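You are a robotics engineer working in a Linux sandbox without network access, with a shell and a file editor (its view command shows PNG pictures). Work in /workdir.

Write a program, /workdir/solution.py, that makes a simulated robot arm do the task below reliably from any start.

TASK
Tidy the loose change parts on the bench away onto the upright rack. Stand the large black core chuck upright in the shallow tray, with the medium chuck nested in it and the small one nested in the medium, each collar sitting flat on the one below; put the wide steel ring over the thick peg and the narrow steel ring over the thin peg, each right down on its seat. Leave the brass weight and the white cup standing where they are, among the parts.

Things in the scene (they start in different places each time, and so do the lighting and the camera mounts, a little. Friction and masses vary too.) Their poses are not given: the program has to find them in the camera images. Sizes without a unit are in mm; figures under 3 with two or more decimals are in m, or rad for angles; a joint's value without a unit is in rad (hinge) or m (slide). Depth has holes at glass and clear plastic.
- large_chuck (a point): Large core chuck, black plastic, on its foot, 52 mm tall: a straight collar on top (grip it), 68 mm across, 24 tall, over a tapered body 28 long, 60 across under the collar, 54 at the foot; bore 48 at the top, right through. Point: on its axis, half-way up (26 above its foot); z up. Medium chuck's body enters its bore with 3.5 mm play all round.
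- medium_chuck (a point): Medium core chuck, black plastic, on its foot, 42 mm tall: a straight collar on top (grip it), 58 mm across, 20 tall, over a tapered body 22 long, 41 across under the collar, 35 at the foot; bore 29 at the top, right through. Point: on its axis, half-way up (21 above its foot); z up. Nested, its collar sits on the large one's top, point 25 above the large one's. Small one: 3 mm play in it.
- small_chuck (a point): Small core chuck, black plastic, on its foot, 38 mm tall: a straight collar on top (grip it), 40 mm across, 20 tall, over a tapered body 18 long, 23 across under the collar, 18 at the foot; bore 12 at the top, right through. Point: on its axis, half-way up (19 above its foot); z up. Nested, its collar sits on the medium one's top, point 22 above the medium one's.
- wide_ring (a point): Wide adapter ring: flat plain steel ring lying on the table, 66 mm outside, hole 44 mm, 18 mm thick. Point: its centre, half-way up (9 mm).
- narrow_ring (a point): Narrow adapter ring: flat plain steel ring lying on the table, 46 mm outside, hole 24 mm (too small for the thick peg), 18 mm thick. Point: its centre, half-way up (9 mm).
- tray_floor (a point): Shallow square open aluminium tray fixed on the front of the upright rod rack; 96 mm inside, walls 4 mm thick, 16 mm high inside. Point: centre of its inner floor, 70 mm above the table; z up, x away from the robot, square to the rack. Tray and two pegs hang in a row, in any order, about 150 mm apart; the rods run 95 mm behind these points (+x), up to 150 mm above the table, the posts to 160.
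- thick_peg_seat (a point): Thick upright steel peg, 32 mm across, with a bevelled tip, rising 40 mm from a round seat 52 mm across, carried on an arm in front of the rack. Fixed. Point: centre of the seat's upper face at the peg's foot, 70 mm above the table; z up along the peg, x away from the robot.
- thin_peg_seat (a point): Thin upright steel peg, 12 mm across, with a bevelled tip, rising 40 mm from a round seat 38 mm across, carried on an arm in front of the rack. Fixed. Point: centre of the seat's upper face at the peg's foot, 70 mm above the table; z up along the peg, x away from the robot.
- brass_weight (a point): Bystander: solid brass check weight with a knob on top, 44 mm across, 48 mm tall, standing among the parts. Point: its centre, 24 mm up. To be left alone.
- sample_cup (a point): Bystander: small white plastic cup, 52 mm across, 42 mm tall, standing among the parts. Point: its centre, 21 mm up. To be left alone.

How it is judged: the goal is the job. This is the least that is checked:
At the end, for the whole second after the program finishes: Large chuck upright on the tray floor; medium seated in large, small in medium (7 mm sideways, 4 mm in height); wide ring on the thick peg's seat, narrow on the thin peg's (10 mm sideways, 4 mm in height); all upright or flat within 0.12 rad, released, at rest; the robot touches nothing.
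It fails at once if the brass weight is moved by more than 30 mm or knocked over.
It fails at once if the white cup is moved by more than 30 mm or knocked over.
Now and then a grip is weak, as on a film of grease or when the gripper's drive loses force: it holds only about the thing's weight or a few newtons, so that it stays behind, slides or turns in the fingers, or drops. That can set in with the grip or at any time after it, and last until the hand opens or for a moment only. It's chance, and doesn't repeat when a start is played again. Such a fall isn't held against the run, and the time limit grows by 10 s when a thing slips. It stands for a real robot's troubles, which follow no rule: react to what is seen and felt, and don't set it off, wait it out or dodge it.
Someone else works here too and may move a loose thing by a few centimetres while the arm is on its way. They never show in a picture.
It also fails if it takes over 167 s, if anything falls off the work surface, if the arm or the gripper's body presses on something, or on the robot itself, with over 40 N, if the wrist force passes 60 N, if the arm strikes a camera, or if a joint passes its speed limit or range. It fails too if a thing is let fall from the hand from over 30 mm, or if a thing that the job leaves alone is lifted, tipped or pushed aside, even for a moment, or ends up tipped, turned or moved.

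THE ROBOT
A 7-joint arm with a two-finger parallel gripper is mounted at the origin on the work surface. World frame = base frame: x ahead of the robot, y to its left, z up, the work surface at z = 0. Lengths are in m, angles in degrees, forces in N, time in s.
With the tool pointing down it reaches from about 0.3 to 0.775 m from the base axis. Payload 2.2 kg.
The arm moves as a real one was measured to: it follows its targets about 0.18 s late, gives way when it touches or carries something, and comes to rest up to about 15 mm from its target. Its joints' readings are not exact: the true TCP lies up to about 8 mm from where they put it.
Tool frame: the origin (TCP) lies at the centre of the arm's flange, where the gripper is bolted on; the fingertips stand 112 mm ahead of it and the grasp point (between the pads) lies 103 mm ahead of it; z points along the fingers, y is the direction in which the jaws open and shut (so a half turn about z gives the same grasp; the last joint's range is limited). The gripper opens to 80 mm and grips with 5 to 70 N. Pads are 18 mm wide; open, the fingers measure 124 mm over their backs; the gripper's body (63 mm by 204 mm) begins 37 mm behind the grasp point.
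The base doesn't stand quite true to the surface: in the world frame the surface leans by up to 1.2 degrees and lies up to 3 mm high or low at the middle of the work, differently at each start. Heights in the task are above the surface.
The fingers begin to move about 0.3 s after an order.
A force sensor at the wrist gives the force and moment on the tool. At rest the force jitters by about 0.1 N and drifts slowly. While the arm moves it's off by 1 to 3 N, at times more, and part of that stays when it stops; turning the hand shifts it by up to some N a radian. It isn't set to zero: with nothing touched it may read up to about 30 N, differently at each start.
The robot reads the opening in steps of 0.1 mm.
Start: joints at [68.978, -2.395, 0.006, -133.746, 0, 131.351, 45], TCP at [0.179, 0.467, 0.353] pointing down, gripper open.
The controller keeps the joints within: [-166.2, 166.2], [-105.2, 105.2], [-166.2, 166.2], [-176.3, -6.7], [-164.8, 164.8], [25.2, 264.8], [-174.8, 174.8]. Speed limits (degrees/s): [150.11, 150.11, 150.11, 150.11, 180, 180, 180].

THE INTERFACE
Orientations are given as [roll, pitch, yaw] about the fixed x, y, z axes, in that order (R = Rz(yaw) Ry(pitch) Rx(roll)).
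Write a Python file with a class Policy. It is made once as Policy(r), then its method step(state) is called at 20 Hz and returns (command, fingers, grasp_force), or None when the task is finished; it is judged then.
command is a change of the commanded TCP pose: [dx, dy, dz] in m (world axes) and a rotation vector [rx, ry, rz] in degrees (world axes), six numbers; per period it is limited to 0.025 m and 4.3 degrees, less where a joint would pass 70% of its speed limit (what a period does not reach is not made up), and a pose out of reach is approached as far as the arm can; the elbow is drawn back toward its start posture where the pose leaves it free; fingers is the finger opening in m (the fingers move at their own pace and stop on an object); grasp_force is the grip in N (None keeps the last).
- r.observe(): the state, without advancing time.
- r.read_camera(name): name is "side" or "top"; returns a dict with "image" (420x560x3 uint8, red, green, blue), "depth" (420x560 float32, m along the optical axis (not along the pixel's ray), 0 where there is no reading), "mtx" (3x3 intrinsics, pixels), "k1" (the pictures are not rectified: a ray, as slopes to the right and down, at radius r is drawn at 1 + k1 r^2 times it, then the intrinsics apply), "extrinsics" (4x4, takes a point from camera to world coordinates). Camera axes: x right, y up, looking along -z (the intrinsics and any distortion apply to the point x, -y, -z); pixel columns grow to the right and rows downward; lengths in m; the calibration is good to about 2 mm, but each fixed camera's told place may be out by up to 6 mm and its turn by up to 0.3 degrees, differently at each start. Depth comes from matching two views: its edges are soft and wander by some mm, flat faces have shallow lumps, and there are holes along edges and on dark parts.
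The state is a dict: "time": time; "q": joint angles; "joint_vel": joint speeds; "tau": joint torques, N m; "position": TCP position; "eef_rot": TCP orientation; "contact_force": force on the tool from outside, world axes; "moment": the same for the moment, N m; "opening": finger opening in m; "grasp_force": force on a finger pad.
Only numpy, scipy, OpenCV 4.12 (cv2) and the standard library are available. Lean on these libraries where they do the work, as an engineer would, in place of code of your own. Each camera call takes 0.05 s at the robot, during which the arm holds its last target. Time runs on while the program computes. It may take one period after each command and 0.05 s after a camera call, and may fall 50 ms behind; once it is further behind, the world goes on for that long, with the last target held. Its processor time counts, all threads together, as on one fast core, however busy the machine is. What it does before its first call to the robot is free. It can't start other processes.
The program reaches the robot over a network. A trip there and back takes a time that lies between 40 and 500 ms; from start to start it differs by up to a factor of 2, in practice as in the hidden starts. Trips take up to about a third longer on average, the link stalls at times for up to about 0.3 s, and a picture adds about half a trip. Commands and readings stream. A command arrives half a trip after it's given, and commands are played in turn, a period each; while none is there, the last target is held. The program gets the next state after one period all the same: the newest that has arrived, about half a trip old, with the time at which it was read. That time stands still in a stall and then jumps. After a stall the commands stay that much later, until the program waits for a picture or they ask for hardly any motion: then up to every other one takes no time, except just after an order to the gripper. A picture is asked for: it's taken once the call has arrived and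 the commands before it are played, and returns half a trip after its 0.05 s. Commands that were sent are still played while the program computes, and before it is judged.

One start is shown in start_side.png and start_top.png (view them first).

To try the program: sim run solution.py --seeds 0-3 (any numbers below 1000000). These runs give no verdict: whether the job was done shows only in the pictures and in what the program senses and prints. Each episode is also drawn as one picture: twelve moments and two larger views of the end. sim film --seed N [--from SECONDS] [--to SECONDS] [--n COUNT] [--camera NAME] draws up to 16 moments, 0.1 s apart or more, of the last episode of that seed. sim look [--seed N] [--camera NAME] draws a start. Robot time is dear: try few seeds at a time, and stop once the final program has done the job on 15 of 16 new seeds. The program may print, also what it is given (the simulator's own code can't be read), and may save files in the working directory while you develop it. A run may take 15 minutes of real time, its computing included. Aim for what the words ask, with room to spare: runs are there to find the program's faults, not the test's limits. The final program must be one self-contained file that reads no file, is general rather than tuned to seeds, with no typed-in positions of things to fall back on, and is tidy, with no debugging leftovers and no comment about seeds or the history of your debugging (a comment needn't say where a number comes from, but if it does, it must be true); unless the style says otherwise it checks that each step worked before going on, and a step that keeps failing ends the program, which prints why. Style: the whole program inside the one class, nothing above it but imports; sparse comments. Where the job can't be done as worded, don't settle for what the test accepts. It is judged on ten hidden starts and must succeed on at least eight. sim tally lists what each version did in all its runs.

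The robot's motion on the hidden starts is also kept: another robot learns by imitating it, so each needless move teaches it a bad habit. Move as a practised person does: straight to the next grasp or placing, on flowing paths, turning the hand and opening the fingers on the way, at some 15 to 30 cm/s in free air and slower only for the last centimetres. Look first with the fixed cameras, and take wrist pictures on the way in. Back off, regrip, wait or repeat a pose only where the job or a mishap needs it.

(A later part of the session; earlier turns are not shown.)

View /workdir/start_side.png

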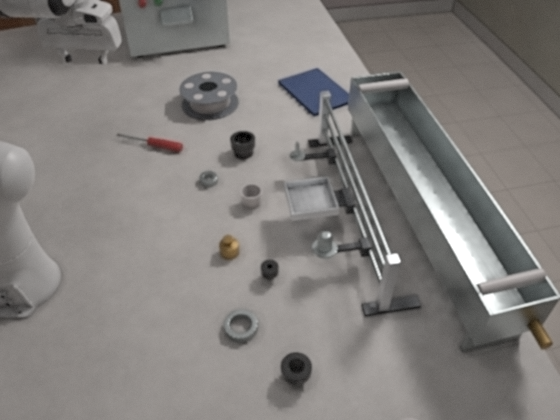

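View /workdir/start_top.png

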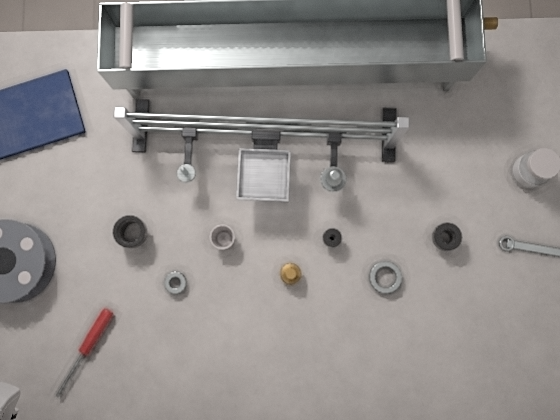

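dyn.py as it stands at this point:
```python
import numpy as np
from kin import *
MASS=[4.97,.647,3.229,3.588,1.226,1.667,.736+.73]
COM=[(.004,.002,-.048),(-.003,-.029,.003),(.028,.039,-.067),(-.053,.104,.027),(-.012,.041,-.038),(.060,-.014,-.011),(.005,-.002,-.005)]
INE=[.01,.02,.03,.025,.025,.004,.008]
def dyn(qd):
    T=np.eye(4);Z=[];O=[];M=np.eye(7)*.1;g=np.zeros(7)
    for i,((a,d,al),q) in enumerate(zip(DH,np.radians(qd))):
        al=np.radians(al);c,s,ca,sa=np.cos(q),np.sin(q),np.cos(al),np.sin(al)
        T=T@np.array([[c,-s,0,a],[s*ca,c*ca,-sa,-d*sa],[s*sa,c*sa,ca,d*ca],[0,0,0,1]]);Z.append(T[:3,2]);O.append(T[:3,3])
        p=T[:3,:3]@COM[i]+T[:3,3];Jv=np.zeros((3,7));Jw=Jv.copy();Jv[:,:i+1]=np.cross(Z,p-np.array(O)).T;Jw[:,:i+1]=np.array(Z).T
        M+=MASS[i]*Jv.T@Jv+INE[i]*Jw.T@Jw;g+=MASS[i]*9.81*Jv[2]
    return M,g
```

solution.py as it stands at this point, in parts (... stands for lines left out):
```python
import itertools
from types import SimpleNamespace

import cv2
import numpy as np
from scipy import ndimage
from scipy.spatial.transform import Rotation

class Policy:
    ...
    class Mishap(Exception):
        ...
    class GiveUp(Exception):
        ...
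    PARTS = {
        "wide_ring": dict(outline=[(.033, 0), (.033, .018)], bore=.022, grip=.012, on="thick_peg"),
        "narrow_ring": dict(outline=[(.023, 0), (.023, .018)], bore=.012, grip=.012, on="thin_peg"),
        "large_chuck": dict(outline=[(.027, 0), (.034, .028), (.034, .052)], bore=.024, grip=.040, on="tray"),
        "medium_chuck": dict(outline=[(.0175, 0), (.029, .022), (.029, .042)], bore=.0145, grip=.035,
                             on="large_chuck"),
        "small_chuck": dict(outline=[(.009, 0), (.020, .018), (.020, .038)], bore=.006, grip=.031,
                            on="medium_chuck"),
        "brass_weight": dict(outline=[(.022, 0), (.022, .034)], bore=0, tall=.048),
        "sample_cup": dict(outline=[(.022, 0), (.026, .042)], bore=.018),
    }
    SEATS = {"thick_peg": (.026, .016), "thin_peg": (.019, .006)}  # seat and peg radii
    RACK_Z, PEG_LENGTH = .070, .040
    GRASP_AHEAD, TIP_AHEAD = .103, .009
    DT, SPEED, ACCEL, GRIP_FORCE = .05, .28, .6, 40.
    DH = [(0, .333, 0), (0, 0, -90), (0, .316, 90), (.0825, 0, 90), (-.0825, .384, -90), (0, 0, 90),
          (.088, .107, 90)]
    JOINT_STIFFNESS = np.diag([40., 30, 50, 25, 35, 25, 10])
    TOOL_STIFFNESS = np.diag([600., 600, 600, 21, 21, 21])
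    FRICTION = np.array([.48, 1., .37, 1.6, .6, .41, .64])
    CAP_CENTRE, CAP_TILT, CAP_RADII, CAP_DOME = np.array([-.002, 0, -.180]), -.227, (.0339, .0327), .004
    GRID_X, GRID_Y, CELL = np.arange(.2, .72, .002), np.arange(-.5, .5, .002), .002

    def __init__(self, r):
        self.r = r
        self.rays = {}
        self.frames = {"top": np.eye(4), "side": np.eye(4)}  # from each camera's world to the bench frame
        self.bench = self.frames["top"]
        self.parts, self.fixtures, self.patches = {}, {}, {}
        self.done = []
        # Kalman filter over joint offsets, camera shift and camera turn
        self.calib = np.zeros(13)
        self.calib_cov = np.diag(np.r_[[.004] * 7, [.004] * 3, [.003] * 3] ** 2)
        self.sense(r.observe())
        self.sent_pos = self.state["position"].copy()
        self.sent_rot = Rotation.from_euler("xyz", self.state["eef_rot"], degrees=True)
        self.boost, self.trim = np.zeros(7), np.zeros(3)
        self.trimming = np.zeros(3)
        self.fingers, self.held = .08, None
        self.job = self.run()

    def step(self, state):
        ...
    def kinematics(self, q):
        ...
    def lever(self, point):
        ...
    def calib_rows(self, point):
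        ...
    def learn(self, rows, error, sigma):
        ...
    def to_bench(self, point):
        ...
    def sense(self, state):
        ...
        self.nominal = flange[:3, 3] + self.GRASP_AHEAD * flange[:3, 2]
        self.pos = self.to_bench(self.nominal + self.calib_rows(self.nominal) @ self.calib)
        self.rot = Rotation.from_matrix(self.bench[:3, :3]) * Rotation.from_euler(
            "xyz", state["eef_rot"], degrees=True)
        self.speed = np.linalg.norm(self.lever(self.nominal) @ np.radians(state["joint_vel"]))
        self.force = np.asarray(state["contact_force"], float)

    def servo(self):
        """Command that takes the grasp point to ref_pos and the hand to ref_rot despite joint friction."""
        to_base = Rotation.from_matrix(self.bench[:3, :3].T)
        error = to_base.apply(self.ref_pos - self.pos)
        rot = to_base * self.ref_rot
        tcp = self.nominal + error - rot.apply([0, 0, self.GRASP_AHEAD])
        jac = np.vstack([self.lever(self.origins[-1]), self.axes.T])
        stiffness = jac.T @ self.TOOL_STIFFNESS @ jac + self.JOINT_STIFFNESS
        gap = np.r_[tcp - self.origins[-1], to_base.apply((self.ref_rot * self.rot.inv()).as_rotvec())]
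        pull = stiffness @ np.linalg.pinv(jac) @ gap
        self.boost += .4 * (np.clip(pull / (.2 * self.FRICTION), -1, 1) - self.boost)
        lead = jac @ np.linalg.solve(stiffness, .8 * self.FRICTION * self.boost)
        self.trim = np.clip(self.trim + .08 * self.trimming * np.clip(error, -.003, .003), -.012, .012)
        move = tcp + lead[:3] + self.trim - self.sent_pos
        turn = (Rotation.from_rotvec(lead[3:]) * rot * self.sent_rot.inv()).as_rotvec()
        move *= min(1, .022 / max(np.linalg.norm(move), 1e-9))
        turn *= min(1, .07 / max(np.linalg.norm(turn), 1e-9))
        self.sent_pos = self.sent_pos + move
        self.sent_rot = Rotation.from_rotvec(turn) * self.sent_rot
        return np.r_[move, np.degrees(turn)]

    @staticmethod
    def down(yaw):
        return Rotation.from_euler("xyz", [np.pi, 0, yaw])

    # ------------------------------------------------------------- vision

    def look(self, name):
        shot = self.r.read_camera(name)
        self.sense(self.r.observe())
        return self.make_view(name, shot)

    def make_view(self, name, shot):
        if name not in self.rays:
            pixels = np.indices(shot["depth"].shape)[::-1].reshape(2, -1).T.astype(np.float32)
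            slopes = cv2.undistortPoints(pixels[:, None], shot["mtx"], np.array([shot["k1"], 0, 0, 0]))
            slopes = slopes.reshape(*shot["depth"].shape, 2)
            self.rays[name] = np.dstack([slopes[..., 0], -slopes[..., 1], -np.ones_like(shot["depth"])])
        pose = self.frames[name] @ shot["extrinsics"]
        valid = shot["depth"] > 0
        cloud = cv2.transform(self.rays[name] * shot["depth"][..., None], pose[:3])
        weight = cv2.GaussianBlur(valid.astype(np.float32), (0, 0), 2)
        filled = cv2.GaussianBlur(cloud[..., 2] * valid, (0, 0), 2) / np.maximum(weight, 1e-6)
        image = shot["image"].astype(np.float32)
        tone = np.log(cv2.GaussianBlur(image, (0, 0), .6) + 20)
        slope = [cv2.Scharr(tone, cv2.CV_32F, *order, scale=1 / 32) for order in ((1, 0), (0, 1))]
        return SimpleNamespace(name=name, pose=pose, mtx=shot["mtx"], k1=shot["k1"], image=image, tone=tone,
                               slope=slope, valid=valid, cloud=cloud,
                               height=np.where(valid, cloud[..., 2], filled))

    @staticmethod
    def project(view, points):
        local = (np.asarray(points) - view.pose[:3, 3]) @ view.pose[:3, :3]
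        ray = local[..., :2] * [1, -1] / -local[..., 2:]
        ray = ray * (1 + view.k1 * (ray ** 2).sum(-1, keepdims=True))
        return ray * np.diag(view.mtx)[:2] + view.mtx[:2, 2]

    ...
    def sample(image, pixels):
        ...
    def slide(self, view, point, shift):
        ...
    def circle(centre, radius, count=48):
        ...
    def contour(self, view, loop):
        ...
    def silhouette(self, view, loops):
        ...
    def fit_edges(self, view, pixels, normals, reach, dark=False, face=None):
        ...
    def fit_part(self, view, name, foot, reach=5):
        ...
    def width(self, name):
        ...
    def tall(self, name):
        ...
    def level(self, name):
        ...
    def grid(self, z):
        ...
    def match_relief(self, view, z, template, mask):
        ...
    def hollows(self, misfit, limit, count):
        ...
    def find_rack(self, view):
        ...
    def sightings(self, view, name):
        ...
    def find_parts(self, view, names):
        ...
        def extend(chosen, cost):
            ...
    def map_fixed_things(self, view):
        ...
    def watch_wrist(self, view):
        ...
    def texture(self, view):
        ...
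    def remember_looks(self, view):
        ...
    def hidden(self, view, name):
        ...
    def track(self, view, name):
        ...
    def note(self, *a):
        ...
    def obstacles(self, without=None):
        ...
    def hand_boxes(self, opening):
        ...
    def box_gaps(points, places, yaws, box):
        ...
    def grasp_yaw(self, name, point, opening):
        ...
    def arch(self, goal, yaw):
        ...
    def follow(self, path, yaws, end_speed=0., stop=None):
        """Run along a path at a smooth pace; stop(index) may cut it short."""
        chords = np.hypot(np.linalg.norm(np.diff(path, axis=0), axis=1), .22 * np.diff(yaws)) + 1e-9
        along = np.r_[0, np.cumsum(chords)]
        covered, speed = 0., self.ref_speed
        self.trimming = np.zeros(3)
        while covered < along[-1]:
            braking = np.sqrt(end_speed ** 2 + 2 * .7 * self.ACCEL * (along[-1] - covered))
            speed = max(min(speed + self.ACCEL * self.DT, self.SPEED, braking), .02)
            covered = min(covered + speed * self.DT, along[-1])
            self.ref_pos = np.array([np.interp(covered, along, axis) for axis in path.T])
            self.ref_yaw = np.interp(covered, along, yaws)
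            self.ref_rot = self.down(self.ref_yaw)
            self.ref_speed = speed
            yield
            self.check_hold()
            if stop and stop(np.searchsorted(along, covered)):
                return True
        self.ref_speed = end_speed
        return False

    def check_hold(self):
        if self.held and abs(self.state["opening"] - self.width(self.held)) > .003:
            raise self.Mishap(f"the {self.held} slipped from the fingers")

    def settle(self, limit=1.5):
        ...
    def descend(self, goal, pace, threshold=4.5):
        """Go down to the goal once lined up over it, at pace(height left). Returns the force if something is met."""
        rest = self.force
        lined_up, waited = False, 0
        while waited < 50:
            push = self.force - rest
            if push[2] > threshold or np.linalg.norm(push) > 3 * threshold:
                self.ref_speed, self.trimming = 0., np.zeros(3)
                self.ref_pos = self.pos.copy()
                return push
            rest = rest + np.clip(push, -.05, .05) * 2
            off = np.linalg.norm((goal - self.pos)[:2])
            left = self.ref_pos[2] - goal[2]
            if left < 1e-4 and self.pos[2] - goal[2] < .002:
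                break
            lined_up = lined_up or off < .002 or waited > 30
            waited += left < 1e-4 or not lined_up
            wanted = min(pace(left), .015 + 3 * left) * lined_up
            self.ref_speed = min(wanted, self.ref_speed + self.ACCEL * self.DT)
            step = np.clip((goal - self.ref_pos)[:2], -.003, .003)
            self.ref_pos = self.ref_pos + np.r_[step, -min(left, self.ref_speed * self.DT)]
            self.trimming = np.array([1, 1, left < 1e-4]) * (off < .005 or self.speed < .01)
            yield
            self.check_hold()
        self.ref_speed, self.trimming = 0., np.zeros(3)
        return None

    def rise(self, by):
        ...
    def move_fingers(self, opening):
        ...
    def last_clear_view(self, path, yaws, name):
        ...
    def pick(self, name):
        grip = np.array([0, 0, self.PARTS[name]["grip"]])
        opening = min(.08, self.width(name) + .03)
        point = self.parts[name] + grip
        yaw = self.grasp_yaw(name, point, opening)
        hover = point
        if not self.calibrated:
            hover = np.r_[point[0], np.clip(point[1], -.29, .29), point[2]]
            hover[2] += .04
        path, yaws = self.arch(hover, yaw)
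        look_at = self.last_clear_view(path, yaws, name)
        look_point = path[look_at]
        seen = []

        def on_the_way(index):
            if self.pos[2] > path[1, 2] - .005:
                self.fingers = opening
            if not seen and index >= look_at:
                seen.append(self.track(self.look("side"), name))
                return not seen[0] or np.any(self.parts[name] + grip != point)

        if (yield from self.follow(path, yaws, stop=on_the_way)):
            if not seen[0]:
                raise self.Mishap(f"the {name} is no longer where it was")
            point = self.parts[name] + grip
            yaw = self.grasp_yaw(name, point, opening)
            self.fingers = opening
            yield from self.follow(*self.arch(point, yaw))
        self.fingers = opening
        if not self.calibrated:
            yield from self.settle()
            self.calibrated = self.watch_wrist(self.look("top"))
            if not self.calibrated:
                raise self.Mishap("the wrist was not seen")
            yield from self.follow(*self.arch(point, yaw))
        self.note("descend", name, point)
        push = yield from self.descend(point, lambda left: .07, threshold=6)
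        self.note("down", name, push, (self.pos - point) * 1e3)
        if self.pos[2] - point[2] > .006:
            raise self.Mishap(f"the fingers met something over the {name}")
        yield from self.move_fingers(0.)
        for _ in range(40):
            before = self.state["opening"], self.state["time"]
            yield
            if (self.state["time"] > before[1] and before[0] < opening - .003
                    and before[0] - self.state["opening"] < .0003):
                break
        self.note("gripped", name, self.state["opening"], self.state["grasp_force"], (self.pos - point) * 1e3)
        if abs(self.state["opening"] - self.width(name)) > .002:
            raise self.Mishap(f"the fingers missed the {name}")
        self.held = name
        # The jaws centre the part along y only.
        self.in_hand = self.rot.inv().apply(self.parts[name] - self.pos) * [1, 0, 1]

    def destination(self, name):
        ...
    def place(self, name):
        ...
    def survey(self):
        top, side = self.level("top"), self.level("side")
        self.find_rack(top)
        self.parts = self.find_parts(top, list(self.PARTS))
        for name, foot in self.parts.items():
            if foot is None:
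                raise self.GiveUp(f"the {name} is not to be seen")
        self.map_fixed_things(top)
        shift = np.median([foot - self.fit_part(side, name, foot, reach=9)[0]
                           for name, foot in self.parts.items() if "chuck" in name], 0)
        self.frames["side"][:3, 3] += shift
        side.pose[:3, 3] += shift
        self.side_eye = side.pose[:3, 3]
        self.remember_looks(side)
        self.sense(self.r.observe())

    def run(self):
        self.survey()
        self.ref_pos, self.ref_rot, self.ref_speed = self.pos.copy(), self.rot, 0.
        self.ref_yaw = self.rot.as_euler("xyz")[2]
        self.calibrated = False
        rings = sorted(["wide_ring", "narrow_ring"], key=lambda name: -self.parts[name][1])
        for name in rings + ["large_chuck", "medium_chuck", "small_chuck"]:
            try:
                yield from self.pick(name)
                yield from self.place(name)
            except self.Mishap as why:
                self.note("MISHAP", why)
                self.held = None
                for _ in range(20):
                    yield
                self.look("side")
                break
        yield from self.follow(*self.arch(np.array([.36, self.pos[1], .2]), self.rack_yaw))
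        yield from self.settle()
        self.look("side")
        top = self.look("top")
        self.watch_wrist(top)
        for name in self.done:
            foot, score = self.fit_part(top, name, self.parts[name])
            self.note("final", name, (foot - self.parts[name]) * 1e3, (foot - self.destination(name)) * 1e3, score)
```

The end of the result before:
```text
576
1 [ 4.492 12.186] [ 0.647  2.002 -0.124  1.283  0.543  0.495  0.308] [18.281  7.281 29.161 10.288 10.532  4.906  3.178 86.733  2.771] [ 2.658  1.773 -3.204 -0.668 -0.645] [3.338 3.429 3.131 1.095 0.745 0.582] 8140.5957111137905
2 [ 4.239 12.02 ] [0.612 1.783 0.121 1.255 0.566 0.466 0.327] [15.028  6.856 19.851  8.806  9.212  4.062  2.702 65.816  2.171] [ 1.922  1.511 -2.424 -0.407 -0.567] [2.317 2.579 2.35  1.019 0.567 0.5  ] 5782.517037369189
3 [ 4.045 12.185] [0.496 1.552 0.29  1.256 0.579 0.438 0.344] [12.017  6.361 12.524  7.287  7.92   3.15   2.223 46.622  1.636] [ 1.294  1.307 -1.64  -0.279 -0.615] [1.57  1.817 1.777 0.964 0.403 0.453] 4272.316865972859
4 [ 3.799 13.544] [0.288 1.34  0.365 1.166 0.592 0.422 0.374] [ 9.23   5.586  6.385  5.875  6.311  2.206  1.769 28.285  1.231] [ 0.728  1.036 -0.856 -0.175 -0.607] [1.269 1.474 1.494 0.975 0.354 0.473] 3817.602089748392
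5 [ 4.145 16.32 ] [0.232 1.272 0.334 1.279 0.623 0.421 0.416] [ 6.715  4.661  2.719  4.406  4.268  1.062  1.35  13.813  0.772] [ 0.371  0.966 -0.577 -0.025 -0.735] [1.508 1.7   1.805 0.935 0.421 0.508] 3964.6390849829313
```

```bash
cd /workdir; cat > plant.py <<'E'
import numpy as np,pickle,glob
from dyn import *
Q0=np.array([68.978,-2.395,0.006,-133.746,0,131.351,45]);RF=R.from_euler('z',-45,degrees=True)
class Plant:
    def __init__(s,lag=4,fs=1,k=.03):
        s.q=np.radians(Q0);s.v=np.zeros(7);s.qc=s.q.copy();T=fk(Q0)[0];s.p=T[:3,3].copy();s.R=R.from_matrix(T[:3,:3])*RF;s.buf=[np.zeros(6)]*lag;s.t=0;s.w=0;s.k=k
        s.f=np.array([.3,1.3,.35,1.2,.6,.42,.39])*fs;s.fr=np.zeros(7)
    def step(s,c):
        s.buf.append(np.array(c));c=s.buf.pop(0);s.p=s.p+c[:3];s.R=R.from_rotvec(np.radians(c[3:]))*s.R;old=s.qc.copy()
        for it in range(2):
            T,J=fk(np.degrees(s.qc));e=np.r_[s.p-T[:3,3],(s.R*(R.from_matrix(T[:3,:3])*RF).inv()).as_rotvec()];Jp=np.linalg.pinv(J)
            s.qc=s.qc+Jp@e+(s.k*(np.eye(7)-Jp@J)@(-s.qc*[0,0,1,0,0,0,0]) if it==0 else 0)
        J=fk(np.degrees(s.q))[1];M=dyn(np.degrees(s.q))[0];K=J.T@np.diag([400]*3+[15]*3)@J+np.diag([40,30,50,25,35,25,10.]);D=np.diag([6,6,5,5.5,4.5,2,1.4])+J.T@np.diag([33]*3+[1.6]*3)@J
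        h=.0125;Ai=np.linalg.inv(M+h*D+h*h*K)
        for n in range(4):
            qc=old+(s.qc-old)*(n+1)/4;v=Ai@(M@s.v+h*(K@(qc-s.q)-s.w*J[2]+s.fr))
            for it in range(6):
                for j in range(7):
                    new=min(max(s.fr[j]-v[j]/(h*Ai[j,j]),-s.f[j]),s.f[j]);v=v+h*Ai[:,j]*(new-s.fr[j]);s.fr[j]=new
            s.v=v;s.q=s.q+h*v
        s.t+=.05
    def observe(s):
        T=fk(np.degrees(s.q))[0]
        return dict(time=s.t,q=np.degrees(s.q),joint_vel=np.degrees(s.v)+np.random.randn(7)*.07,position=T[:3,3],eef_rot=(R.from_matrix(T[:3,:3])*RF).as_euler('xyz',degrees=True),contact_force=np.zeros(3),opening=.08,grasp_force=0)
if __name__=='__main__':
    np.set_printoptions(precision=1,suppress=True,linewidth=200)
    L=pickle.load(open('runs/415417.pkl','rb'))[0]
    for lag,k in((3,.03),(4,.03),(3,.05),(3,.02)):
        P=Plant(lag,k=k);E=[];V=[];QE=[]
        for i,l in enumerate(L):
            if i and l[0]['time']-L[i-1][0]['time']>.14 and (i<3 or L[i-1][0]['time']-L[i-2][0]['time']>.035):
                for _ in range(round((l[0]['time']-L[i-1][0]['time'])/.05)-1):P.step(np.zeros(6))
            o=P.observe();E.append(o['position']-l[0]['position']);V.append(abs(l[0]['joint_vel']).max());QE.append(o['q']-l[0]['q'])
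            P.w={None:0,'wide_ring':2.6,'narrow_ring':1.7,'large_chuck':1.,'medium_chuck':.7,'small_chuck':.3}[l[5]]
            Rp=R.from_rotvec(L[i-1][8]) if i else P.R
            P.step(np.r_[l[3]-(L[i-1][3] if i else P.p),np.degrees((R.from_rotvec(l[8])*Rp.inv()).as_rotvec())])
        E=np.array(E)*1e3;V=np.array(V);print(lag,k,np.median(abs(E),0),np.median(abs(E[V<8]),0),np.median(abs(np.array(QE)),0))
E
python3 plant.py
```

```text
3 0.03 [0.9 1.3 1.6] [0.7 0.9 1. ] [0.9 0.2 0.6 0.2 0.8 0.2 0.8]
4 0.03 [1.1 1.5 2.1] [0.6 1.  0.9] [0.8 0.3 0.7 0.2 0.8 0.2 0.8]
3 0.05 [0.9 1.3 1.6] [0.7 0.9 1. ] [0.5 0.2 0.3 0.2 0.4 0.2 0.6]
3 0.02 [0.9 1.3 1.6] [0.6 0.9 1. ] [1.  0.3 1.1 0.2 0.9 0.3 1.3]
```

```bash
cd /workdir; python3 - <<'E'
s=open('solution.py').read()
a=s.index("    def servo");b=s.index("    @staticmethod\n    def down")
s=s[:a]+'''    def servo(self):
        """Command that keeps the grasp point on ref_pos and the hand on ref_rot.

        It leads the reference by what the arm's springs need to overcome friction, damping and the load.
        """
        G = self.G
        to_base = self.bench[:3, :3].T
        self.trail.append((self.ref_pos, self.ref_rot))
        (due_pos, due_rot), (last_pos, last_rot) = self.trail[0], self.trail[-2]
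        gap = np.r_[to_base @ (due_pos - self.pos), to_base @ (due_rot * self.rot.inv()).as_rotvec()]
        twist = np.r_[to_base @ (self.ref_pos - last_pos), to_base @ (self.ref_rot * last_rot.inv()).as_rotvec()]
        jac = np.vstack([self.lever(self.nominal), self.axes.T])
        tcp_jac = np.vstack([self.lever(self.origins[-1]), self.axes.T])
        inverse = np.linalg.pinv(jac)
        change = G['vf'] * (twist / self.DT - self.twist)
        self.twist = self.twist + change
        rates = inverse @ self.twist
        elbow_rates = (np.eye(7) - inverse @ jac) @ np.radians(self.state["joint_vel"])
        urge = rates + G['null'] * elbow_rates + G['kg'] * inverse @ gap
        self.slip += G['sf'] * (np.clip(urge / G['d'], -1, 1) - self.slip)
        damping = tcp_jac.T @ self.TOOL_DAMPING @ tcp_jac + self.JOINT_DAMPING
        torque = (G['a'] * self.FRICTION * self.slip + G['dv'] * damping @ rates + G['dn'] * damping @ elbow_rates
                  + G['m'] * jac[:3].T @ change[:3] / self.DT
                  + jac[2] * (self.PARTS[self.held]["weight"] if self.held else 0))
        stiffness = tcp_jac.T @ self.TOOL_STIFFNESS @ tcp_jac + self.JOINT_STIFFNESS
        lead = tcp_jac @ np.linalg.solve(stiffness, torque)
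        near = np.clip(gap[:3], -.004, .004)
        self.trim = G['leak'] * self.trim + G['ki'] * self.trimming * near
        rot = Rotation.from_matrix(to_base) * self.ref_rot
        tcp = self.nominal + to_base @ (self.ref_pos - self.pos) - rot.apply([0, 0, self.GRASP_AHEAD])
        move = tcp + lead[:3] + self.trim + G['kp'] * self.trimming * near - self.sent_pos
        turn = (Rotation.from_rotvec(lead[3:]) * rot * self.sent_rot.inv()).as_rotvec()
        move *= min(1, .022 / max(np.linalg.norm(move), 1e-9))
        turn *= min(1, .07 / max(np.linalg.norm(turn), 1e-9))
        self.sent_pos = self.sent_pos + move
        self.sent_rot = Rotation.from_rotvec(turn) * self.sent_rot
        return np.r_[move, np.degrees(turn)]

'''+s[b:]
s=s.replace("np.diag([600., 600, 600, 21, 21, 21])","np.diag([400., 400, 400, 15, 15, 15])\n    JOINT_DAMPING = np.diag([6, 6, 5, 5.5, 4.5, 2, 1.4])\n    TOOL_DAMPING = np.diag([33, 33, 33, 1.6, 1.6, 1.6])\n    G = dict(vf=.5, null=1, kg=3, sf=.5, d=.01, a=.9, dv=.8, dn=.5, m=3, leak=.97, ki=.06, kp=.3, lag=5)")
s=s.replace("[.48, 1., .37, 1.6, .6, .41, .64]","[.3, 1.3, .35, 1.2, .6, .42, .39]")
s=s.replace("self.boost, self.trim = np.zeros(7), np.zeros(3)","self.slip, self.twist, self.trim = np.zeros(7), np.zeros(6), np.zeros(3)")
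s=s.replace('''        self.calibrated = False
''','''        self.trail = deque([(self.ref_pos, self.ref_rot)] * 2, self.G['lag'])
        self.calibrated = False
''').replace("import itertools\n","from collections import deque\n")
s=s.replace('''        self.sense(self.r.observe())
        return self.make_view''','''        self.sense(self.r.observe())
        self.trail.extend([self.trail[-1]] * 2)
        return self.make_view''')
for n,w in(("thick_peg",2.6),("thin_peg",1.7),("tray",1.),("large_chuck",.7),("medium_chuck",.3)):s=s.replace('on="%s")'%n,'weight=%s, on="%s")'%(w,n))
open('solution.py','w').write(s)
E
cat > tune.py <<'E'
import os;os.environ['OMP_NUM_THREADS']=os.environ['OPENBLAS_NUM_THREADS']='1'
import numpy as np,sys
from collections import deque
from plant import *
from solution import Policy
np.set_printoptions(precision=2,suppress=True,linewidth=200)
def trial(a):
    G,seed=a;rng=np.random.default_rng(seed);np.random.seed(seed)
    P=Plant(lag=[3,3,2,4][seed%4],fs=np.array(rng.uniform(.85,1.15,7)),k=.06);p=Policy(P);p.G=G;p.check_hold=lambda:0;p.fixed_things=np.array([[.65,y,.11] for y in(-.15,0,.15)]+[[.44,y,.05] for y in(-.22,0,.22)]);E=[];J=[]
    def job():
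        p.ref_pos,p.ref_rot,p.ref_speed=p.pos.copy(),p.rot,0.;p.ref_yaw=p.rot.as_euler('xyz')[2];p.trail=deque([(p.ref_pos,p.ref_rot)]*2,G['lag'])
        for k in range(6):
            g=np.array([rng.choice([.44,.53]),rng.uniform(-.33,.33),.02]) if k%2==0 else np.array([.65,rng.choice([-.15,0,.15]),.08])
            path,yaws=p.arch(g+[0,0,.03 if k%2==0 else 0],0);yield from p.follow(path,yaws)
            p.trimming=np.array([1,1,0]);
            for i in range(5):yield
            for i in range(18):
                p.ref_pos=p.ref_pos-[0,0,.0025*(i<14)];yield
                if i>3:E.append((p.pos-g)[:2])
            for i in range(6):yield;E.append((p.pos-g)[:2])
            P.w=2.6*(k%2==0);p.held='wide_ring' if k%2==0 else None
    p.job=job();prev=np.zeros(6)
    while True:
        o=p.step(P.observe())
        if o is None:break
        P.step(o[0]);J.append(np.linalg.norm(o[0][:3]-prev[:3]));prev=o[0]
    return np.array(E)*1e3,np.sqrt(np.mean(np.square(J)))*1e3
from multiprocessing import Pool
def ev(G,pool):
    r=pool.map(trial,[(G,s) for s in range(8)]);E=np.vstack([x[0] for x in r]);j=np.mean([x[1] for x in r]);n=np.linalg.norm(E,axis=1)
    return np.mean(n**3)**(1/3)+.3*j,np.sqrt((E**2).mean(0)),n.max(),j
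if __name__=='__main__':
  with Pool(4) as pool:
    G=dict(Policy.G);b=ev(G,pool);print(b,flush=True)
    opts=dict(dv=[.6,1.],m=[0,6],a=[.75,1.],d=[.005,.02,.04],kg=[1.5,6],null=[0,.5],dn=[0,1],kp=[0,.6,1],ki=[.03,.12],leak=[.9,1],lag=[4,6,7],vf=[.35,.8],sf=[.3,.8])
    for rep in range(2):
      for k,vs in opts.items():
        for v in vs:
            if v==G[k]:continue
            r=ev({**G,k:v},pool)
            if r[0]<b[0]-.005:b=r;G[k]=v;print(k,v,r,flush=True)
    print(G)
E
time python3 tune.py
```

```text
(np.float64(2.6387756359430474), array([1.23, 0.8 ]), np.float64(4.425991105760521), np.float64(3.282614376255621))
dv 0.6 (np.float64(2.115244668675608), array([0.8 , 0.63]), np.float64(3.105748213981068), np.float64(3.1869480700732))
a 0.75 (np.float64(2.027745044881101), array([0.75, 0.59]), np.float64(3.495738397683812), np.float64(3.090475511889836))
d 0.02 (np.float64(2.0133307834560865), array([0.76, 0.57]), np.float64(3.5922463404536344), np.float64(3.0382663603361375))
kg 6 (np.float64(2.0057401766237892), array([0.78, 0.57]), np.float64(3.4387838740584757), np.float64(3.0139981529530955))
null 0.5 (np.float64(1.9993988049719618), array([0.78, 0.57]), np.float64(3.4431290768667084), np.float64(3.0147232996410502))
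dn 0 (np.float64(1.9891210833667432), array([0.78, 0.56]), np.float64(3.4433174286816692), np.float64(3.014288709639122))
lag 4 (np.float64(1.9708248404297264), array([0.76, 0.55]), np.float64(3.477464232848487), np.float64(3.0160382632551914))
{'vf': 0.5, 'null': 0.5, 'kg': 6, 'sf': 0.5, 'd': 0.02, 'a': 0.75, 'dv': 0.6, 'dn': 0, 'm': 3, 'leak': 0.97, 'ki': 0.06, 'kp': 0.3, 'lag': 4}

real	2m53.202s
user	10m46.029s
sys	0m0.254s
```

```bash
cd /workdir; python3 - <<'E'
s=open('solution.py').read()
a=s.index("        G = self.G\n");b=s.index("        turn = (Rotation.from_rotvec(lead")
s=s[:a]+'''        to_base = self.bench[:3, :3].T
        self.trail.append((self.ref_pos, self.ref_rot))
        (due_pos, due_rot), (last_pos, last_rot) = self.trail[0], self.trail[-2]
        gap = np.r_[to_base @ (due_pos - self.pos), to_base @ (due_rot * self.rot.inv()).as_rotvec()]
        twist = np.r_[to_base @ (self.ref_pos - last_pos), to_base @ (self.ref_rot * last_rot.inv()).as_rotvec()]
        change = .5 * (twist / self.DT - self.twist)
        self.twist = self.twist + change
        jac = np.vstack([self.lever(self.nominal), self.axes.T])
        tcp_jac = np.vstack([self.lever(self.origins[-1]), self.axes.T])
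        inverse = np.linalg.pinv(jac)
        rates = inverse @ self.twist
        self.heading += .5 * (np.clip((rates + 5 * inverse @ gap) / .02, -1, 1) - self.heading)
        damping = tcp_jac.T @ self.TOOL_DAMPING @ tcp_jac + self.JOINT_DAMPING
        stiffness = tcp_jac.T @ self.TOOL_STIFFNESS @ tcp_jac + self.JOINT_STIFFNESS
        load = 3 * change[:3] / self.DT + [0, 0, self.PARTS[self.held]["weight"] if self.held else 0]
        torque = .8 * self.FRICTION * self.heading + .6 * damping @ rates + jac[:3].T @ load
        lead = tcp_jac @ np.linalg.solve(stiffness, torque)
        near = self.trimming * np.clip(gap[:3], -.004, .004)
        self.trim = .97 * self.trim + .06 * near
        rot = Rotation.from_matrix(to_base) * self.ref_rot
        tcp = self.nominal + to_base @ (self.ref_pos - self.pos) - rot.apply([0, 0, self.GRASP_AHEAD])
        move = tcp + lead[:3] + self.trim + .3 * near - self.sent_pos
'''+s[b:]
s=s.replace("self.slip,","self.heading,").replace("self.G['lag']","4")
import re
s=re.sub(r"    G = dict.*\n","",s)
a=s.index("        chords = np.hypot");b=s.index("            covered = min(")
s=s[:a]+'''        steps = np.diff(path, axis=0)
        chords = np.hypot(np.linalg.norm(steps, axis=1), .22 * np.diff(yaws)) + 1e-9
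        along = np.r_[0, np.cumsum(chords)]
        bend = 2 * np.linalg.norm(np.diff(steps / chords[:, None], axis=0), axis=1) / (chords[1:] + chords[:-1])
        limits = np.r_[self.SPEED, np.clip(np.sqrt(2 * self.ACCEL / (bend + 1e-9)), .08, self.SPEED), end_speed]
        covered, speed = 0., self.ref_speed
        self.trimming = np.zeros(3)
        while covered < along[-1]:
            ahead = along > covered
            braking = np.sqrt(limits[ahead] ** 2 + 1.5 * self.ACCEL * (along[ahead] - covered)).min()
            speed = max(min(speed + self.ACCEL * self.DT, self.SPEED, braking), .02)
'''+s[b:]
s=s.replace("np.array([-.002, 0, -.180])","np.array([-.002, .003, -.180])")
s=s.replace('''            lined_up = lined_up or off < .002 or waited > 30''','''            lined_up = lined_up or off < .003 or waited > 30''')
s=s.replace("self.ref_speed = min(wanted, self.ref_speed + self.ACCEL * self.DT)","self.ref_speed += np.clip(wanted - self.ref_speed, -self.ACCEL * self.DT, self.ACCEL * self.DT)")
s=s.replace("np.array([1, 1, left < 1e-4]) * (off < .005 or self.speed < .01)","np.array([1, 1, left < 1e-4])")
s=s.replace('''abs(self.state["opening"] - self.width(name)) > .002''','''abs(self.state["opening"] - self.width(name) + .001) > .0025''').replace("self.width(self.held)) > .003","self.width(self.held) + .001) > .0035")
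open('solution.py','w').write(s)
E
cat > exp2.py <<'E'
Dev = Policy
class Policy(Dev):
    def run(s):
        s.survey()
        s.ref_pos, s.ref_rot, s.ref_speed = s.pos.copy(), s.rot, 0.
        s.ref_yaw = s.rot.as_euler("xyz")[2]; s.trail = deque([(s.ref_pos, s.ref_rot)] * 2, 4); s.calibrated=False
        ch=sorted([n for n in s.parts if 'chuck' in n],key=lambda n:s.parts[n][0]+.2*abs(s.parts[n][1]))[:2]; rec=[]
        for n,yaw in zip(ch,(np.pi/2,0)):
            s.grasp_yaw=lambda *a:yaw
            s.parts[n]=s.parts[n]+np.array([.002,0,0] if yaw else [0,.002,0])
            yield from s.pick(n); s.held=None
            yield from s.move_fingers(.08); rec.append((n,yaw,s.pos.copy()))
            for _ in range(10): yield
        s.fingers=.06
        yield from s.follow(*s.arch(np.array([.34,-.05,.035]),0.))
        for _ in range(10): yield
        yield from s.descend(np.array([.34,-.05,-.005]),lambda l:.02)
        s.note('TOUCH z-9',s.pos[2]*1e3-9)
        top=s.look('top'); s.watch_wrist(top)
        for n,yaw,p in rec: s.note('TRUTH',n,yaw,(s.fit_part(top,n,s.parts[n])[0]-p)[:2]*1e3)
E
cat solution.py tail.py exp2.py > dev.py; sim run dev.py --seeds 4-9 | grep -e TRUTH -e TOUCH -e down -e gripped -e Err -e ran -e Mish
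```

```text
seed 4: ran (16.22 s, 0.38 s of it while the program computed)
    5.1 down small_chuck None [-0.9 -0.   1. ]
    6.0 gripped small_chuck 0.039 39.985 [-0.2 -0.2 -1.7]
    9.8 down medium_chuck None [-0.6  0.7  1.1]
    10.5 gripped medium_chuck 0.058 39.992 [-0.4  0.9 -1. ]
    14.7 TOUCH z-9 1.502
    14.9 TRUTH small_chuck 1.571 [-3.6  0.4]
    14.9 TRUTH medium_chuck 0 [0.9 0.4]
seed 5: ran (17.38 s, 0.53 s of it while the program computed)
    5.2 down small_chuck None [-0.8  0.2  1.9]
    6.0 gripped small_chuck 0.040 39.983 [ 0.1 -0.7 -1.3]
    10.3 down medium_chuck None [-1.6 -1.   2. ]
    11.2 gripped medium_chuck 0.056 39.978 [-0.3  0.7 -1.2]
    15.8 TOUCH z-9 -0.193
    16.0 TRUTH small_chuck 1.571 [-3.9  1. ]
    16.0 TRUTH medium_chuck 0 [ 0.4 -3.5]
seed 6: ran (17.91 s, 0.51 s of it while the program computed)
    5.9 down small_chuck None [-0.3  0.6  1.7]
    6.7 gripped small_chuck 0.040 39.997 [-0.8  1.1 -1.4]
    10.8 down large_chuck None [-0.6 -0.3  1.6]
    11.5 gripped large_chuck 0.067 39.410 [-2.   0.4 -0.3]
    16.2 TOUCH z-9 -0.563
    16.6 TRUTH small_chuck 1.571 [-3.7 -0.8]
    16.6 TRUTH large_chuck 0 [ 2.3 -2.1]
seed 7: ran (17.29 s, 0.51 s of it while the program computed)
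    5.2 down medium_chuck None [-0.3 -0.2  1.7]
    5.9 gripped medium_chuck 0.057 39.995 [-0.2  0.3 -1.9]
    10.0 down large_chuck None [-0.5  0.4  1.1]
    10.7 gripped large_chuck 0.067 39.970 [ 1.9  0.  -0.7]
    15.6 TOUCH z-9 -0.463
    15.9 TRUTH medium_chuck 1.571 [-4.1 -0.3]
    15.9 TRUTH large_chuck 0 [-3.   1.4]
seed 8: ran (18.75 s, 0.64 s of it while the program computed)
    6.6 down large_chuck None [-0.4  0.7  0.9]
    7.2 gripped large_chuck 0.067 39.691 [-0.3 -0.4 -0.3]
    11.6 down small_chuck None [-0.3  0.3  1.9]
    12.6 gripped small_chuck 0.039 39.851 [-1.5  0.7 -1.6]
    17.2 TOUCH z-9 -0.631
    17.4 TRUTH large_chuck 1.571 [-4.4 -0.1]
    17.4 TRUTH small_chuck 0 [ 1.9 -0.8]
seed 9: ran (10.96 s, 0.37 s of it while the program computed)
        raise self.Mishap(f"the fingers met something over the {name}")
    program.Policy.Mishap: the fingers met something over the large_chuck
    5.0 down small_chuck None [-1.  -0.2  0.7]
    5.8 gripped small_chuck 0.039 39.988 [-0.5  0.7 -1.3]
    9.6 down large_chuck [-1.3 -3.4 13. ] [ 0.4  0.2 20.5]
```

```bash
cd /workdir; cat > an.py <<'E'
import pickle,glob,numpy as np,os
np.set_printoptions(precision=1,suppress=True,linewidth=200)
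for f in sorted(glob.glob('runs/*.pkl'),key=os.path.getmtime)[4:]:
    L,N,fr,parts,*_=pickle.load(open(f,'rb'));print(f)
    for st,a in N:
        if a[0]=='TRUTH':print('   ',a[1],parts[a[1]]*1e3,a[3])
        if a[0] in('learn','track'):print('  ','%.1f'%st['time'],st['position']*1e3,*a)
E
python3 an.py; sim film --seed 9 --from 6.5 --to 10.5 --n 12
```

```text
runs/410253.pkl
   3.4 [429.   28.1 191.4] track small_chuck 0.9974725246429443 [-2.  0.  0.]
   4.1 [440.5  12.8 166.5] learn [-6.4  4.4  0.2]
   5.5 [440.2   8.3 133.1] learn [-0.4 -0.2 -0. ]
   6.3 [440.7   7.5 133.2] learn [-0.3 -0.2 -0. ]
   10.8 [430.8 213.2 140.4] learn [ 1.   1.  -0.2]
   11.5 [431.2 212.4 140.3] learn [-0.5  0.6 -0.1]
   16.0 [339.5 -57.7 111.2] learn [-0.6  0.   0.2]
    small_chuck [439.8  14.9   0. ] [-3.9  1. ]
    medium_chuck [429.8 219.7   0. ] [ 0.4 -3.5]
runs/385284.pkl
   3.3 [417.6  17.5 204.8] track medium_chuck 0.9879323244094849 [-2.4  0.1  0. ]
   4.1 [432.8  -5.8 175.5] learn [-1.8  1.6 -1.2]
   5.5 [434.3  -6.9 138.4] learn [-0.9  0.2 -0. ]
   6.3 [434.7  -8.3 138.5] learn [ 0.5  0.2 -0.2]
   8.2 [ 430.7 -136.6  202.1] track large_chuck 0.9583339691162109 [ 0.5 -1.6  0. ]
   10.4 [ 432.2 -233.9  140.8] learn [ 0.4 -0.   2. ]
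   11.1 [ 432.2 -233.9  140.7] learn [-0.5  0.3  0.5]
   15.9 [339.3 -52.9 111.5] learn [-1.1  0.5 -0.2]
    medium_chuck [434.8  -3.9   0. ] [-4.1 -0.3]
    large_chuck [ 432.6 -230.     0. ] [-3.   1.4]
runs/454419.pkl
   3.8 [503.3 -99.1 213.6] track small_chuck 0.9946359395980835 [-1.9  0.5  0. ]
   4.5 [ 518.9 -120.   190.2] learn [ 0.6  3.  -0.2]
   6.3 [ 516.6 -125.3  138.2] learn [-0.9 -0.8 -0.3]
   7.1 [ 516.8 -123.6  137.5] learn [ 0.4 -0.3 -0.2]
   11.3 [530.6  96.4 147.2] learn [-0.3  1.  -1.9]
   11.8 [530.8  95.7 147.1] learn [-0.3  0.2 -0.2]
   16.6 [342.2 -51.  118.3] learn [-1.8  0.5 -0.2]
    small_chuck [ 515.4 -121.4    0. ] [-3.7 -0.8]
    large_chuck [527.8  98.3   0. ] [ 2.3 -2.1]
runs/426807.pkl
   3.0 [428.8  30.2 204.9] track small_chuck 0.9932199716567993 [-1.6 -0.1  0. ]
   3.8 [440.2  14.2 180.5] learn [5.2 6.6 7.4]
   5.3 [429.8   6.5 136.6] learn [0.7 0.2 0.2]
   6.2 [429.8   5.3 136.4] learn [ 0.1  0.2 -0.2]
runs/440327.pkl
   4.0 [ 427.9 -164.4  223.5] track large_chuck 0.9740346670150757 [ 7.1 13.1  0. ]
   5.3 [ 462.1 -218.   176.3] learn [-0.3  2.2  2. ]
   7.0 [ 457.8 -220.4  145.8] learn [ 1.3 -1.9 -0.1]
   7.6 [ 457.8 -220.6  145.6] learn [ 2.  -0.5  0.1]
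   12.2 [515.9 108.5 133.7] learn [ 0.2  0.4 -0.6]
   13.0 [516.1 108.  133.6] learn [0.  0.2 0. ]
   17.4 [338.2 -50.1 114.4] learn [-0.5  0.6 -0.2]
    large_chuck [ 459.4 -219.2    0. ] [-4.4 -0.1]
    small_chuck [517.4 109.3   0. ] [ 1.9 -0.8]
picture: /workdir/pics/part_1_9.png
```

```bash
cd /workdir; cat > an2.py <<'E'
import pickle,glob,numpy as np,os
from solution import Policy
np.set_printoptions(precision=2,suppress=True,linewidth=200)
def load(f):
    L,N,fr,parts,fx,n=pickle.load(open(f,'rb'));P=sum([pickle.load(open(g,'rb')) for g in sorted(glob.glob(f[:-4]+'.p[0-9]'))],[]);return L,N,fr,parts,fx,P
class Rb:
    def __init__(s,st):s.st=st
    def observe(s):return s.st
if __name__=='__main__':
  Policy.CAP_CENTRE=np.array([.002,.003,-.18])
  for f in sorted(glob.glob('runs/*.pkl'),key=os.path.getmtime):
    L,N,fr,parts,fx,P=load(f);p=Policy(Rb(L[0][0]));p.frames.update(fr);p.bench=p.frames['top'];O=[]
    def learn(rows,e,sig):
        fr_=p.kinematics(np.r_[p.state['q'][:6],0])[0];c=p.to_bench(fr_[:3,:3]@p.CAP_CENTRE+fr_[:3,3]);ray=c-v.pose[:3,3];ray/=np.linalg.norm(ray)
        B=rows@np.linalg.pinv(p.bench[:3,:3]@p.calib_rows(fr_[:3,:3]@p.CAP_CENTRE+fr_[:3,3]));O.append(np.r_[c,B.T@e*1e3])
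    p.learn=learn
    for n,c,st in P[2:]:
        if n=='top':p.sense(st);v=p.make_view(n,c);p.watch_wrist(v)
    O=np.array(O);A=np.c_[np.ones(len(O)),O[:,0]-.5,O[:,1]];w=np.linalg.lstsq(A,O[:,3:],rcond=None)[0]
    print(f,len(O),'mean',w[0],'d/dx',w[1],'d/dy',w[2],'res',np.std(A@w-O[:,3:],0))
E
python3 an2.py
```

View /workdir/pics/part_1_9.png

```text
runs/399847.pkl 5 mean [-2.81  1.21  6.41] d/dx [-7.31  0.57  0.76] d/dy [ -7.38 -14.88   5.91] res [0.16 0.15 0.45]
runs/406939.pkl 4 mean [  3.88  -8.61 -25.45] d/dx [-19.53 106.65 234.86] d/dy [   2.02  -97.57 -195.08] res [0.08 0.01 0.08]
runs/420223.pkl 8 mean [-6.74 11.71 -4.5 ] d/dx [-0.36  3.   -5.49] d/dy [-7.19 -5.14  5.49] res [0.37 0.56 0.68]
runs/415417.pkl 6 mean [-6.8   4.13 -5.29] d/dx [-1.64 -4.9   2.13] d/dy [-2.88  0.09  9.94] res [0.11 0.12 0.6 ]
runs/410253.pkl 6 mean [-3.63  5.06 -7.01] d/dx [ -0.88   0.18 -14.28] d/dy [-3.69 -6.57  4.74] res [0.05 0.18 0.21]
runs/385284.pkl 6 mean [-5.31  2.99 -3.  ] d/dx [ -2.45   5.91 -16.6 ] d/dy [-13.41  -6.54  -0.44] res [0.1  0.1  0.34]
runs/454419.pkl 6 mean [-5.3   3.1   0.01] d/dx [ -2.04   5.72 -11.37] d/dy [-11.11  -5.82  -1.13] res [0.2  0.32 0.32]
runs/426807.pkl 3 mean [ 2.25 12.36  5.98] d/dx [-17.38  71.63   5.95] d/dy [ -6.49 -94.93   5.57] res [0. 0. 0.]
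runs/440327.pkl 6 mean [-2.49  1.69  0.81] d/dx [-0.07 -1.02 -1.78] d/dy [-6.17 -6.29  0.19] res [0.25 0.47 0.86]
```

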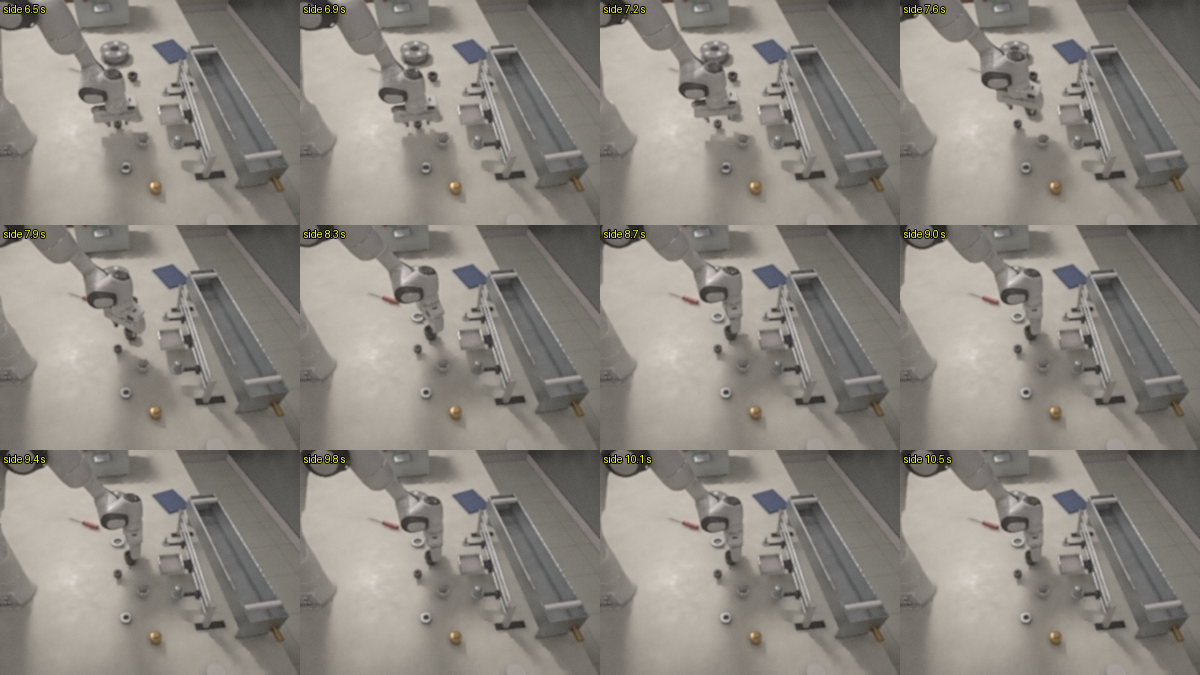

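```bash
cd /workdir; cat > an3.py <<'E'
from an2 import *
import sys
from scipy.optimize import least_squares
runs=[]
C0=Policy.CAP_CENTRE=np.array([.002,.003,-.18])
for f in sorted(glob.glob('runs/*.pkl'),key=os.path.getmtime):
    L,N,fr,parts,fx,P=load(f);p=Policy(Rb(L[0][0]));p.frames.update(fr);p.bench=p.frames['top'];O=[];T=[]
    def learn(rows,e,sig):
        fr_=p.kinematics(np.r_[p.state['q'][:6],0])[0];n=fr_[:3,:3]@C0+fr_[:3,3]
        B=rows@np.linalg.pinv(p.bench[:3,:3]@p.calib_rows(n));O.append((p.state,p.to_bench(n)+B.T@e,B,fr_))
    p.learn=learn
    for n,c,st in P[2:]:
        if n=='top':p.sense(st);v=p.make_view(n,c);p.watch_wrist(v)
    g={a[1]:st for st,a in N if a[0]=='gripped'};left={a[1]:st for st,a in N if a[0]=='left'}
    for st,a in N:
        if a[0]=='TRUTH':
            s_=[o[0] for o in O if o[0]['time']>g[a[1]]['time']][0];T.append((s_,p.fit_part(v,a[1],parts[a[1]])[0],a[1]))
        if a[0]=='final' and 'ring' in a[1]:T.append((left[a[1]],parts[a[1]]+a[2]/1e3,a[1]))
    runs.append((fr,O,T))
def res(x,sq=.004,out=None):
    r=[]
    for fr,O,T in runs:
        for st,pos,nm in T:
            p=Policy(Rb(st));p.frames.update(fr);p.bench=p.frames['top'];p.calib_cov=np.diag(np.r_[[sq]*7,[.004]*3,[.003]*3]**2)
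            for s_,seen,B,f6 in O:
                if s_['time']>st['time']+.01:break
                p.sense(s_);n=f6[:3,:3]@(C0+np.r_[x[:2],-x[2]]*1e-3)+f6[:3,3];p.learn(B@p.bench[:3,:3]@p.calib_rows(n),B@(seen-B[0]*np.sign(B[0,2])*-x[2]*1e-3-p.to_bench(n)),[.0015,.0005,.0005])
            p.sense(st);ax=p.rot.apply([0,-1,0]);r.append((pos-p.pos)[:2]@ax[:2]*1e3-x[3])
            if out:print(nm,pos[:2],ax.round(1),round(r[-1],1))
    return np.array(r)
for sq in(.001,.002,.004):
  for m in([1,1,0,0],[1,1,1,0],[1,1,1,1]):
    r=least_squares(lambda x:res(x*m,sq),np.zeros(4),diff_step=None);print(sq,r.x*m,np.std(r.fun))
res(np.zeros(4),.002,1)
E
python3 an3.py
```

```text
0.001 [-0.15 -0.76  0.    0.  ] 1.0687907476524983
0.001 [-0.01 -0.74 -1.69  0.  ] 1.0600489438210186
0.001 [ 0.91 -0.17 -3.3  -0.69] 1.0550523566133965
0.002 [-0.22 -0.75  0.    0.  ] 0.9901179731723088
0.002 [-0.11 -0.75 -1.2   0.  ] 0.9842827478695517
0.002 [ 0.87 -0.15 -2.9  -0.74] 0.9781194573708204
0.004 [-0.49 -0.75  0.    0.  ] 0.8993073140340719
0.004 [-0.37 -0.77 -1.18  0.  ] 0.890703407464477
0.004 [-0.04 -0.57 -1.73 -0.26] 0.8898004398000074
narrow_ring [0.66 0.13] [ 0.  1. -0.] 1.5
narrow_ring [0.66 0.04] [0. 1. 0.] -0.6
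narrow_ring [ 0.64 -0.12] [-0.  1.  0.] 0.4
wide_ring [0.63 0.16] [-0.  1. -0.] -1.5
small_chuck [0.43 0.01] [-1. -0.  0.] -0.1
medium_chuck [ 0.53 -0.09] [-0.  1. -0.] -0.5
small_chuck [0.44 0.02] [-1. -0.  0.] 0.2
medium_chuck [0.43 0.22] [-0.  1. -0.] -2.8
medium_chuck [ 0.43 -0.  ] [-1. -0.  0.] 0.1
large_chuck [ 0.43 -0.23] [-0.  1.  0.] -0.8
small_chuck [ 0.51 -0.12] [-1. -0.  0.] -0.4
large_chuck [0.53 0.1 ] [ 0.  1. -0.] -2.2
large_chuck [ 0.46 -0.22] [-1. -0.  0.] 0.5
small_chuck [0.52 0.11] [-0.  1. -0.] -0.9
```

```bash
cd /workdir; cat > an4.py <<'E'
from an2 import *
np.set_printoptions(precision=0)
for k in('420223','415417','406939'):
    L,N,fr,parts,fx,P=load('runs/%s.pkl'%k);p=Policy(Rb(L[0][0]));p.frames.update(fr);p.bench=p.frames['top']
    for n,c,st in [P[0],P[-1],P[-2]]:
        v=p.make_view(n,c)
        for nm,f in fx.items():
            z={'tray':.14,'thick_peg':.088,'thin_peg':.088}[nm]
            print(k,n,nm,np.array([np.median(p.sample(v.height,p.project(v,p.circle(np.r_[f[:2],z],r))[None])) for r in np.arange(0,.04,.003)])*1e3)
E
python3 an4.py
```

```text
420223 top tray [69. 70. 70. 69. 70. 69. 69. 70. 70. 70. 70. 71. 70. 70.]
420223 top thick_peg [106. 106. 105.  99.  92.  82.  74.  62.  48.  31.  14.   5.   2.   1.]
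420223 top thin_peg [91. 86. 79. 72. 65. 52. 36. 19.  8.  1.  0. -0. -0. -0.]
420223 top tray [83. 81. 85. 88. 95. 97. 92. 83. 77. 76. 76. 75. 75. 75.]
420223 top thick_peg [110. 108. 106. 104.  98.  90.  86.  84.  85.  81.  75.  63.  39.  19.]
420223 top thin_peg [94. 94. 88. 83. 78. 79. 72. 48. 24.  7.  3.  1.  0.  0.]
420223 side tray [104. 104. 108. 109. 110. 110. 107. 102.  92.  81.  75.  55.  32.  16.]
420223 side thick_peg [103. 101.  98.  96.  93.  89.  84.  79.  76.  72.  60.  48.  31.  17.]
420223 side thin_peg [91. 90. 90. 89. 88. 87. 85. 77. 68. 56. 36. 20.  9.  5.]
415417 top tray [72. 72. 71. 70. 70. 70. 70. 70. 69. 69. 70. 71. 71. 70.]
415417 top thick_peg [111. 110. 107. 106.  99.  88.  76.  65.  47.  29.  16.   6.   2.   1.]
415417 top thin_peg [88. 85. 76. 67. 60. 49. 35. 21. 11.  5.  2.  1.  0. -0.]
415417 top tray [66. 70. 69. 69. 69. 69. 70. 69. 69. 70. 70. 72. 72. 72.]
415417 top thick_peg [111. 110. 108. 105.  98.  89.  78.  66.  51.  33.  15.   8.   3.   2.]
415417 top thin_peg [86. 87. 81. 75. 64. 53. 39. 23. 11.  4.  2.  1.  1.  1.]
415417 top tray [71. 70. 71. 70. 71. 71. 70. 70. 70. 71. 71. 71. 72. 72.]
415417 top thick_peg [113. 109. 108. 103.  97.  87.  76.  63.  45.  28.  13.   3.   2.   1.]
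415417 top thin_peg [92. 88. 81. 73. 65. 57. 43. 28. 17.  7.  3.  1.  1. -0.]
406939 top tray [71. 72. 71. 70. 70. 70. 70. 70. 70. 71. 70. 70. 71. 71.]
406939 top thick_peg [111. 109. 106. 100.  91.  82.  73.  63.  43.  24.  10.   4.   1.  -1.]
406939 top thin_peg [90. 83. 78. 69. 61. 48. 32. 17.  7.  1. -1. -1. -1. -0.]
406939 top tray [68. 68. 70. 69. 69. 69. 69. 70. 69. 69. 69. 69. 70. 70.]
406939 top thick_peg [110. 108. 105. 102.  98.  88.  70.  54.  37.  16.   7.   1.   0.  -1.]
406939 top thin_peg [86. 82. 82. 81. 81. 80. 74. 58. 37. 20.  8.  2.  0.  0.]
406939 side tray [19. 19. 19. 22. 24. 22. 19. 17. 16. 11. 11.  7.  6.  7.]
406939 side thick_peg [104. 104. 103. 100.  95.  87.  81.  75.  60.  44.  28.  12.   5.   3.]
406939 side thin_peg [90. 91. 89. 88. 85. 83. 82. 75. 64. 47. 31. 19. 12.  5.]
```

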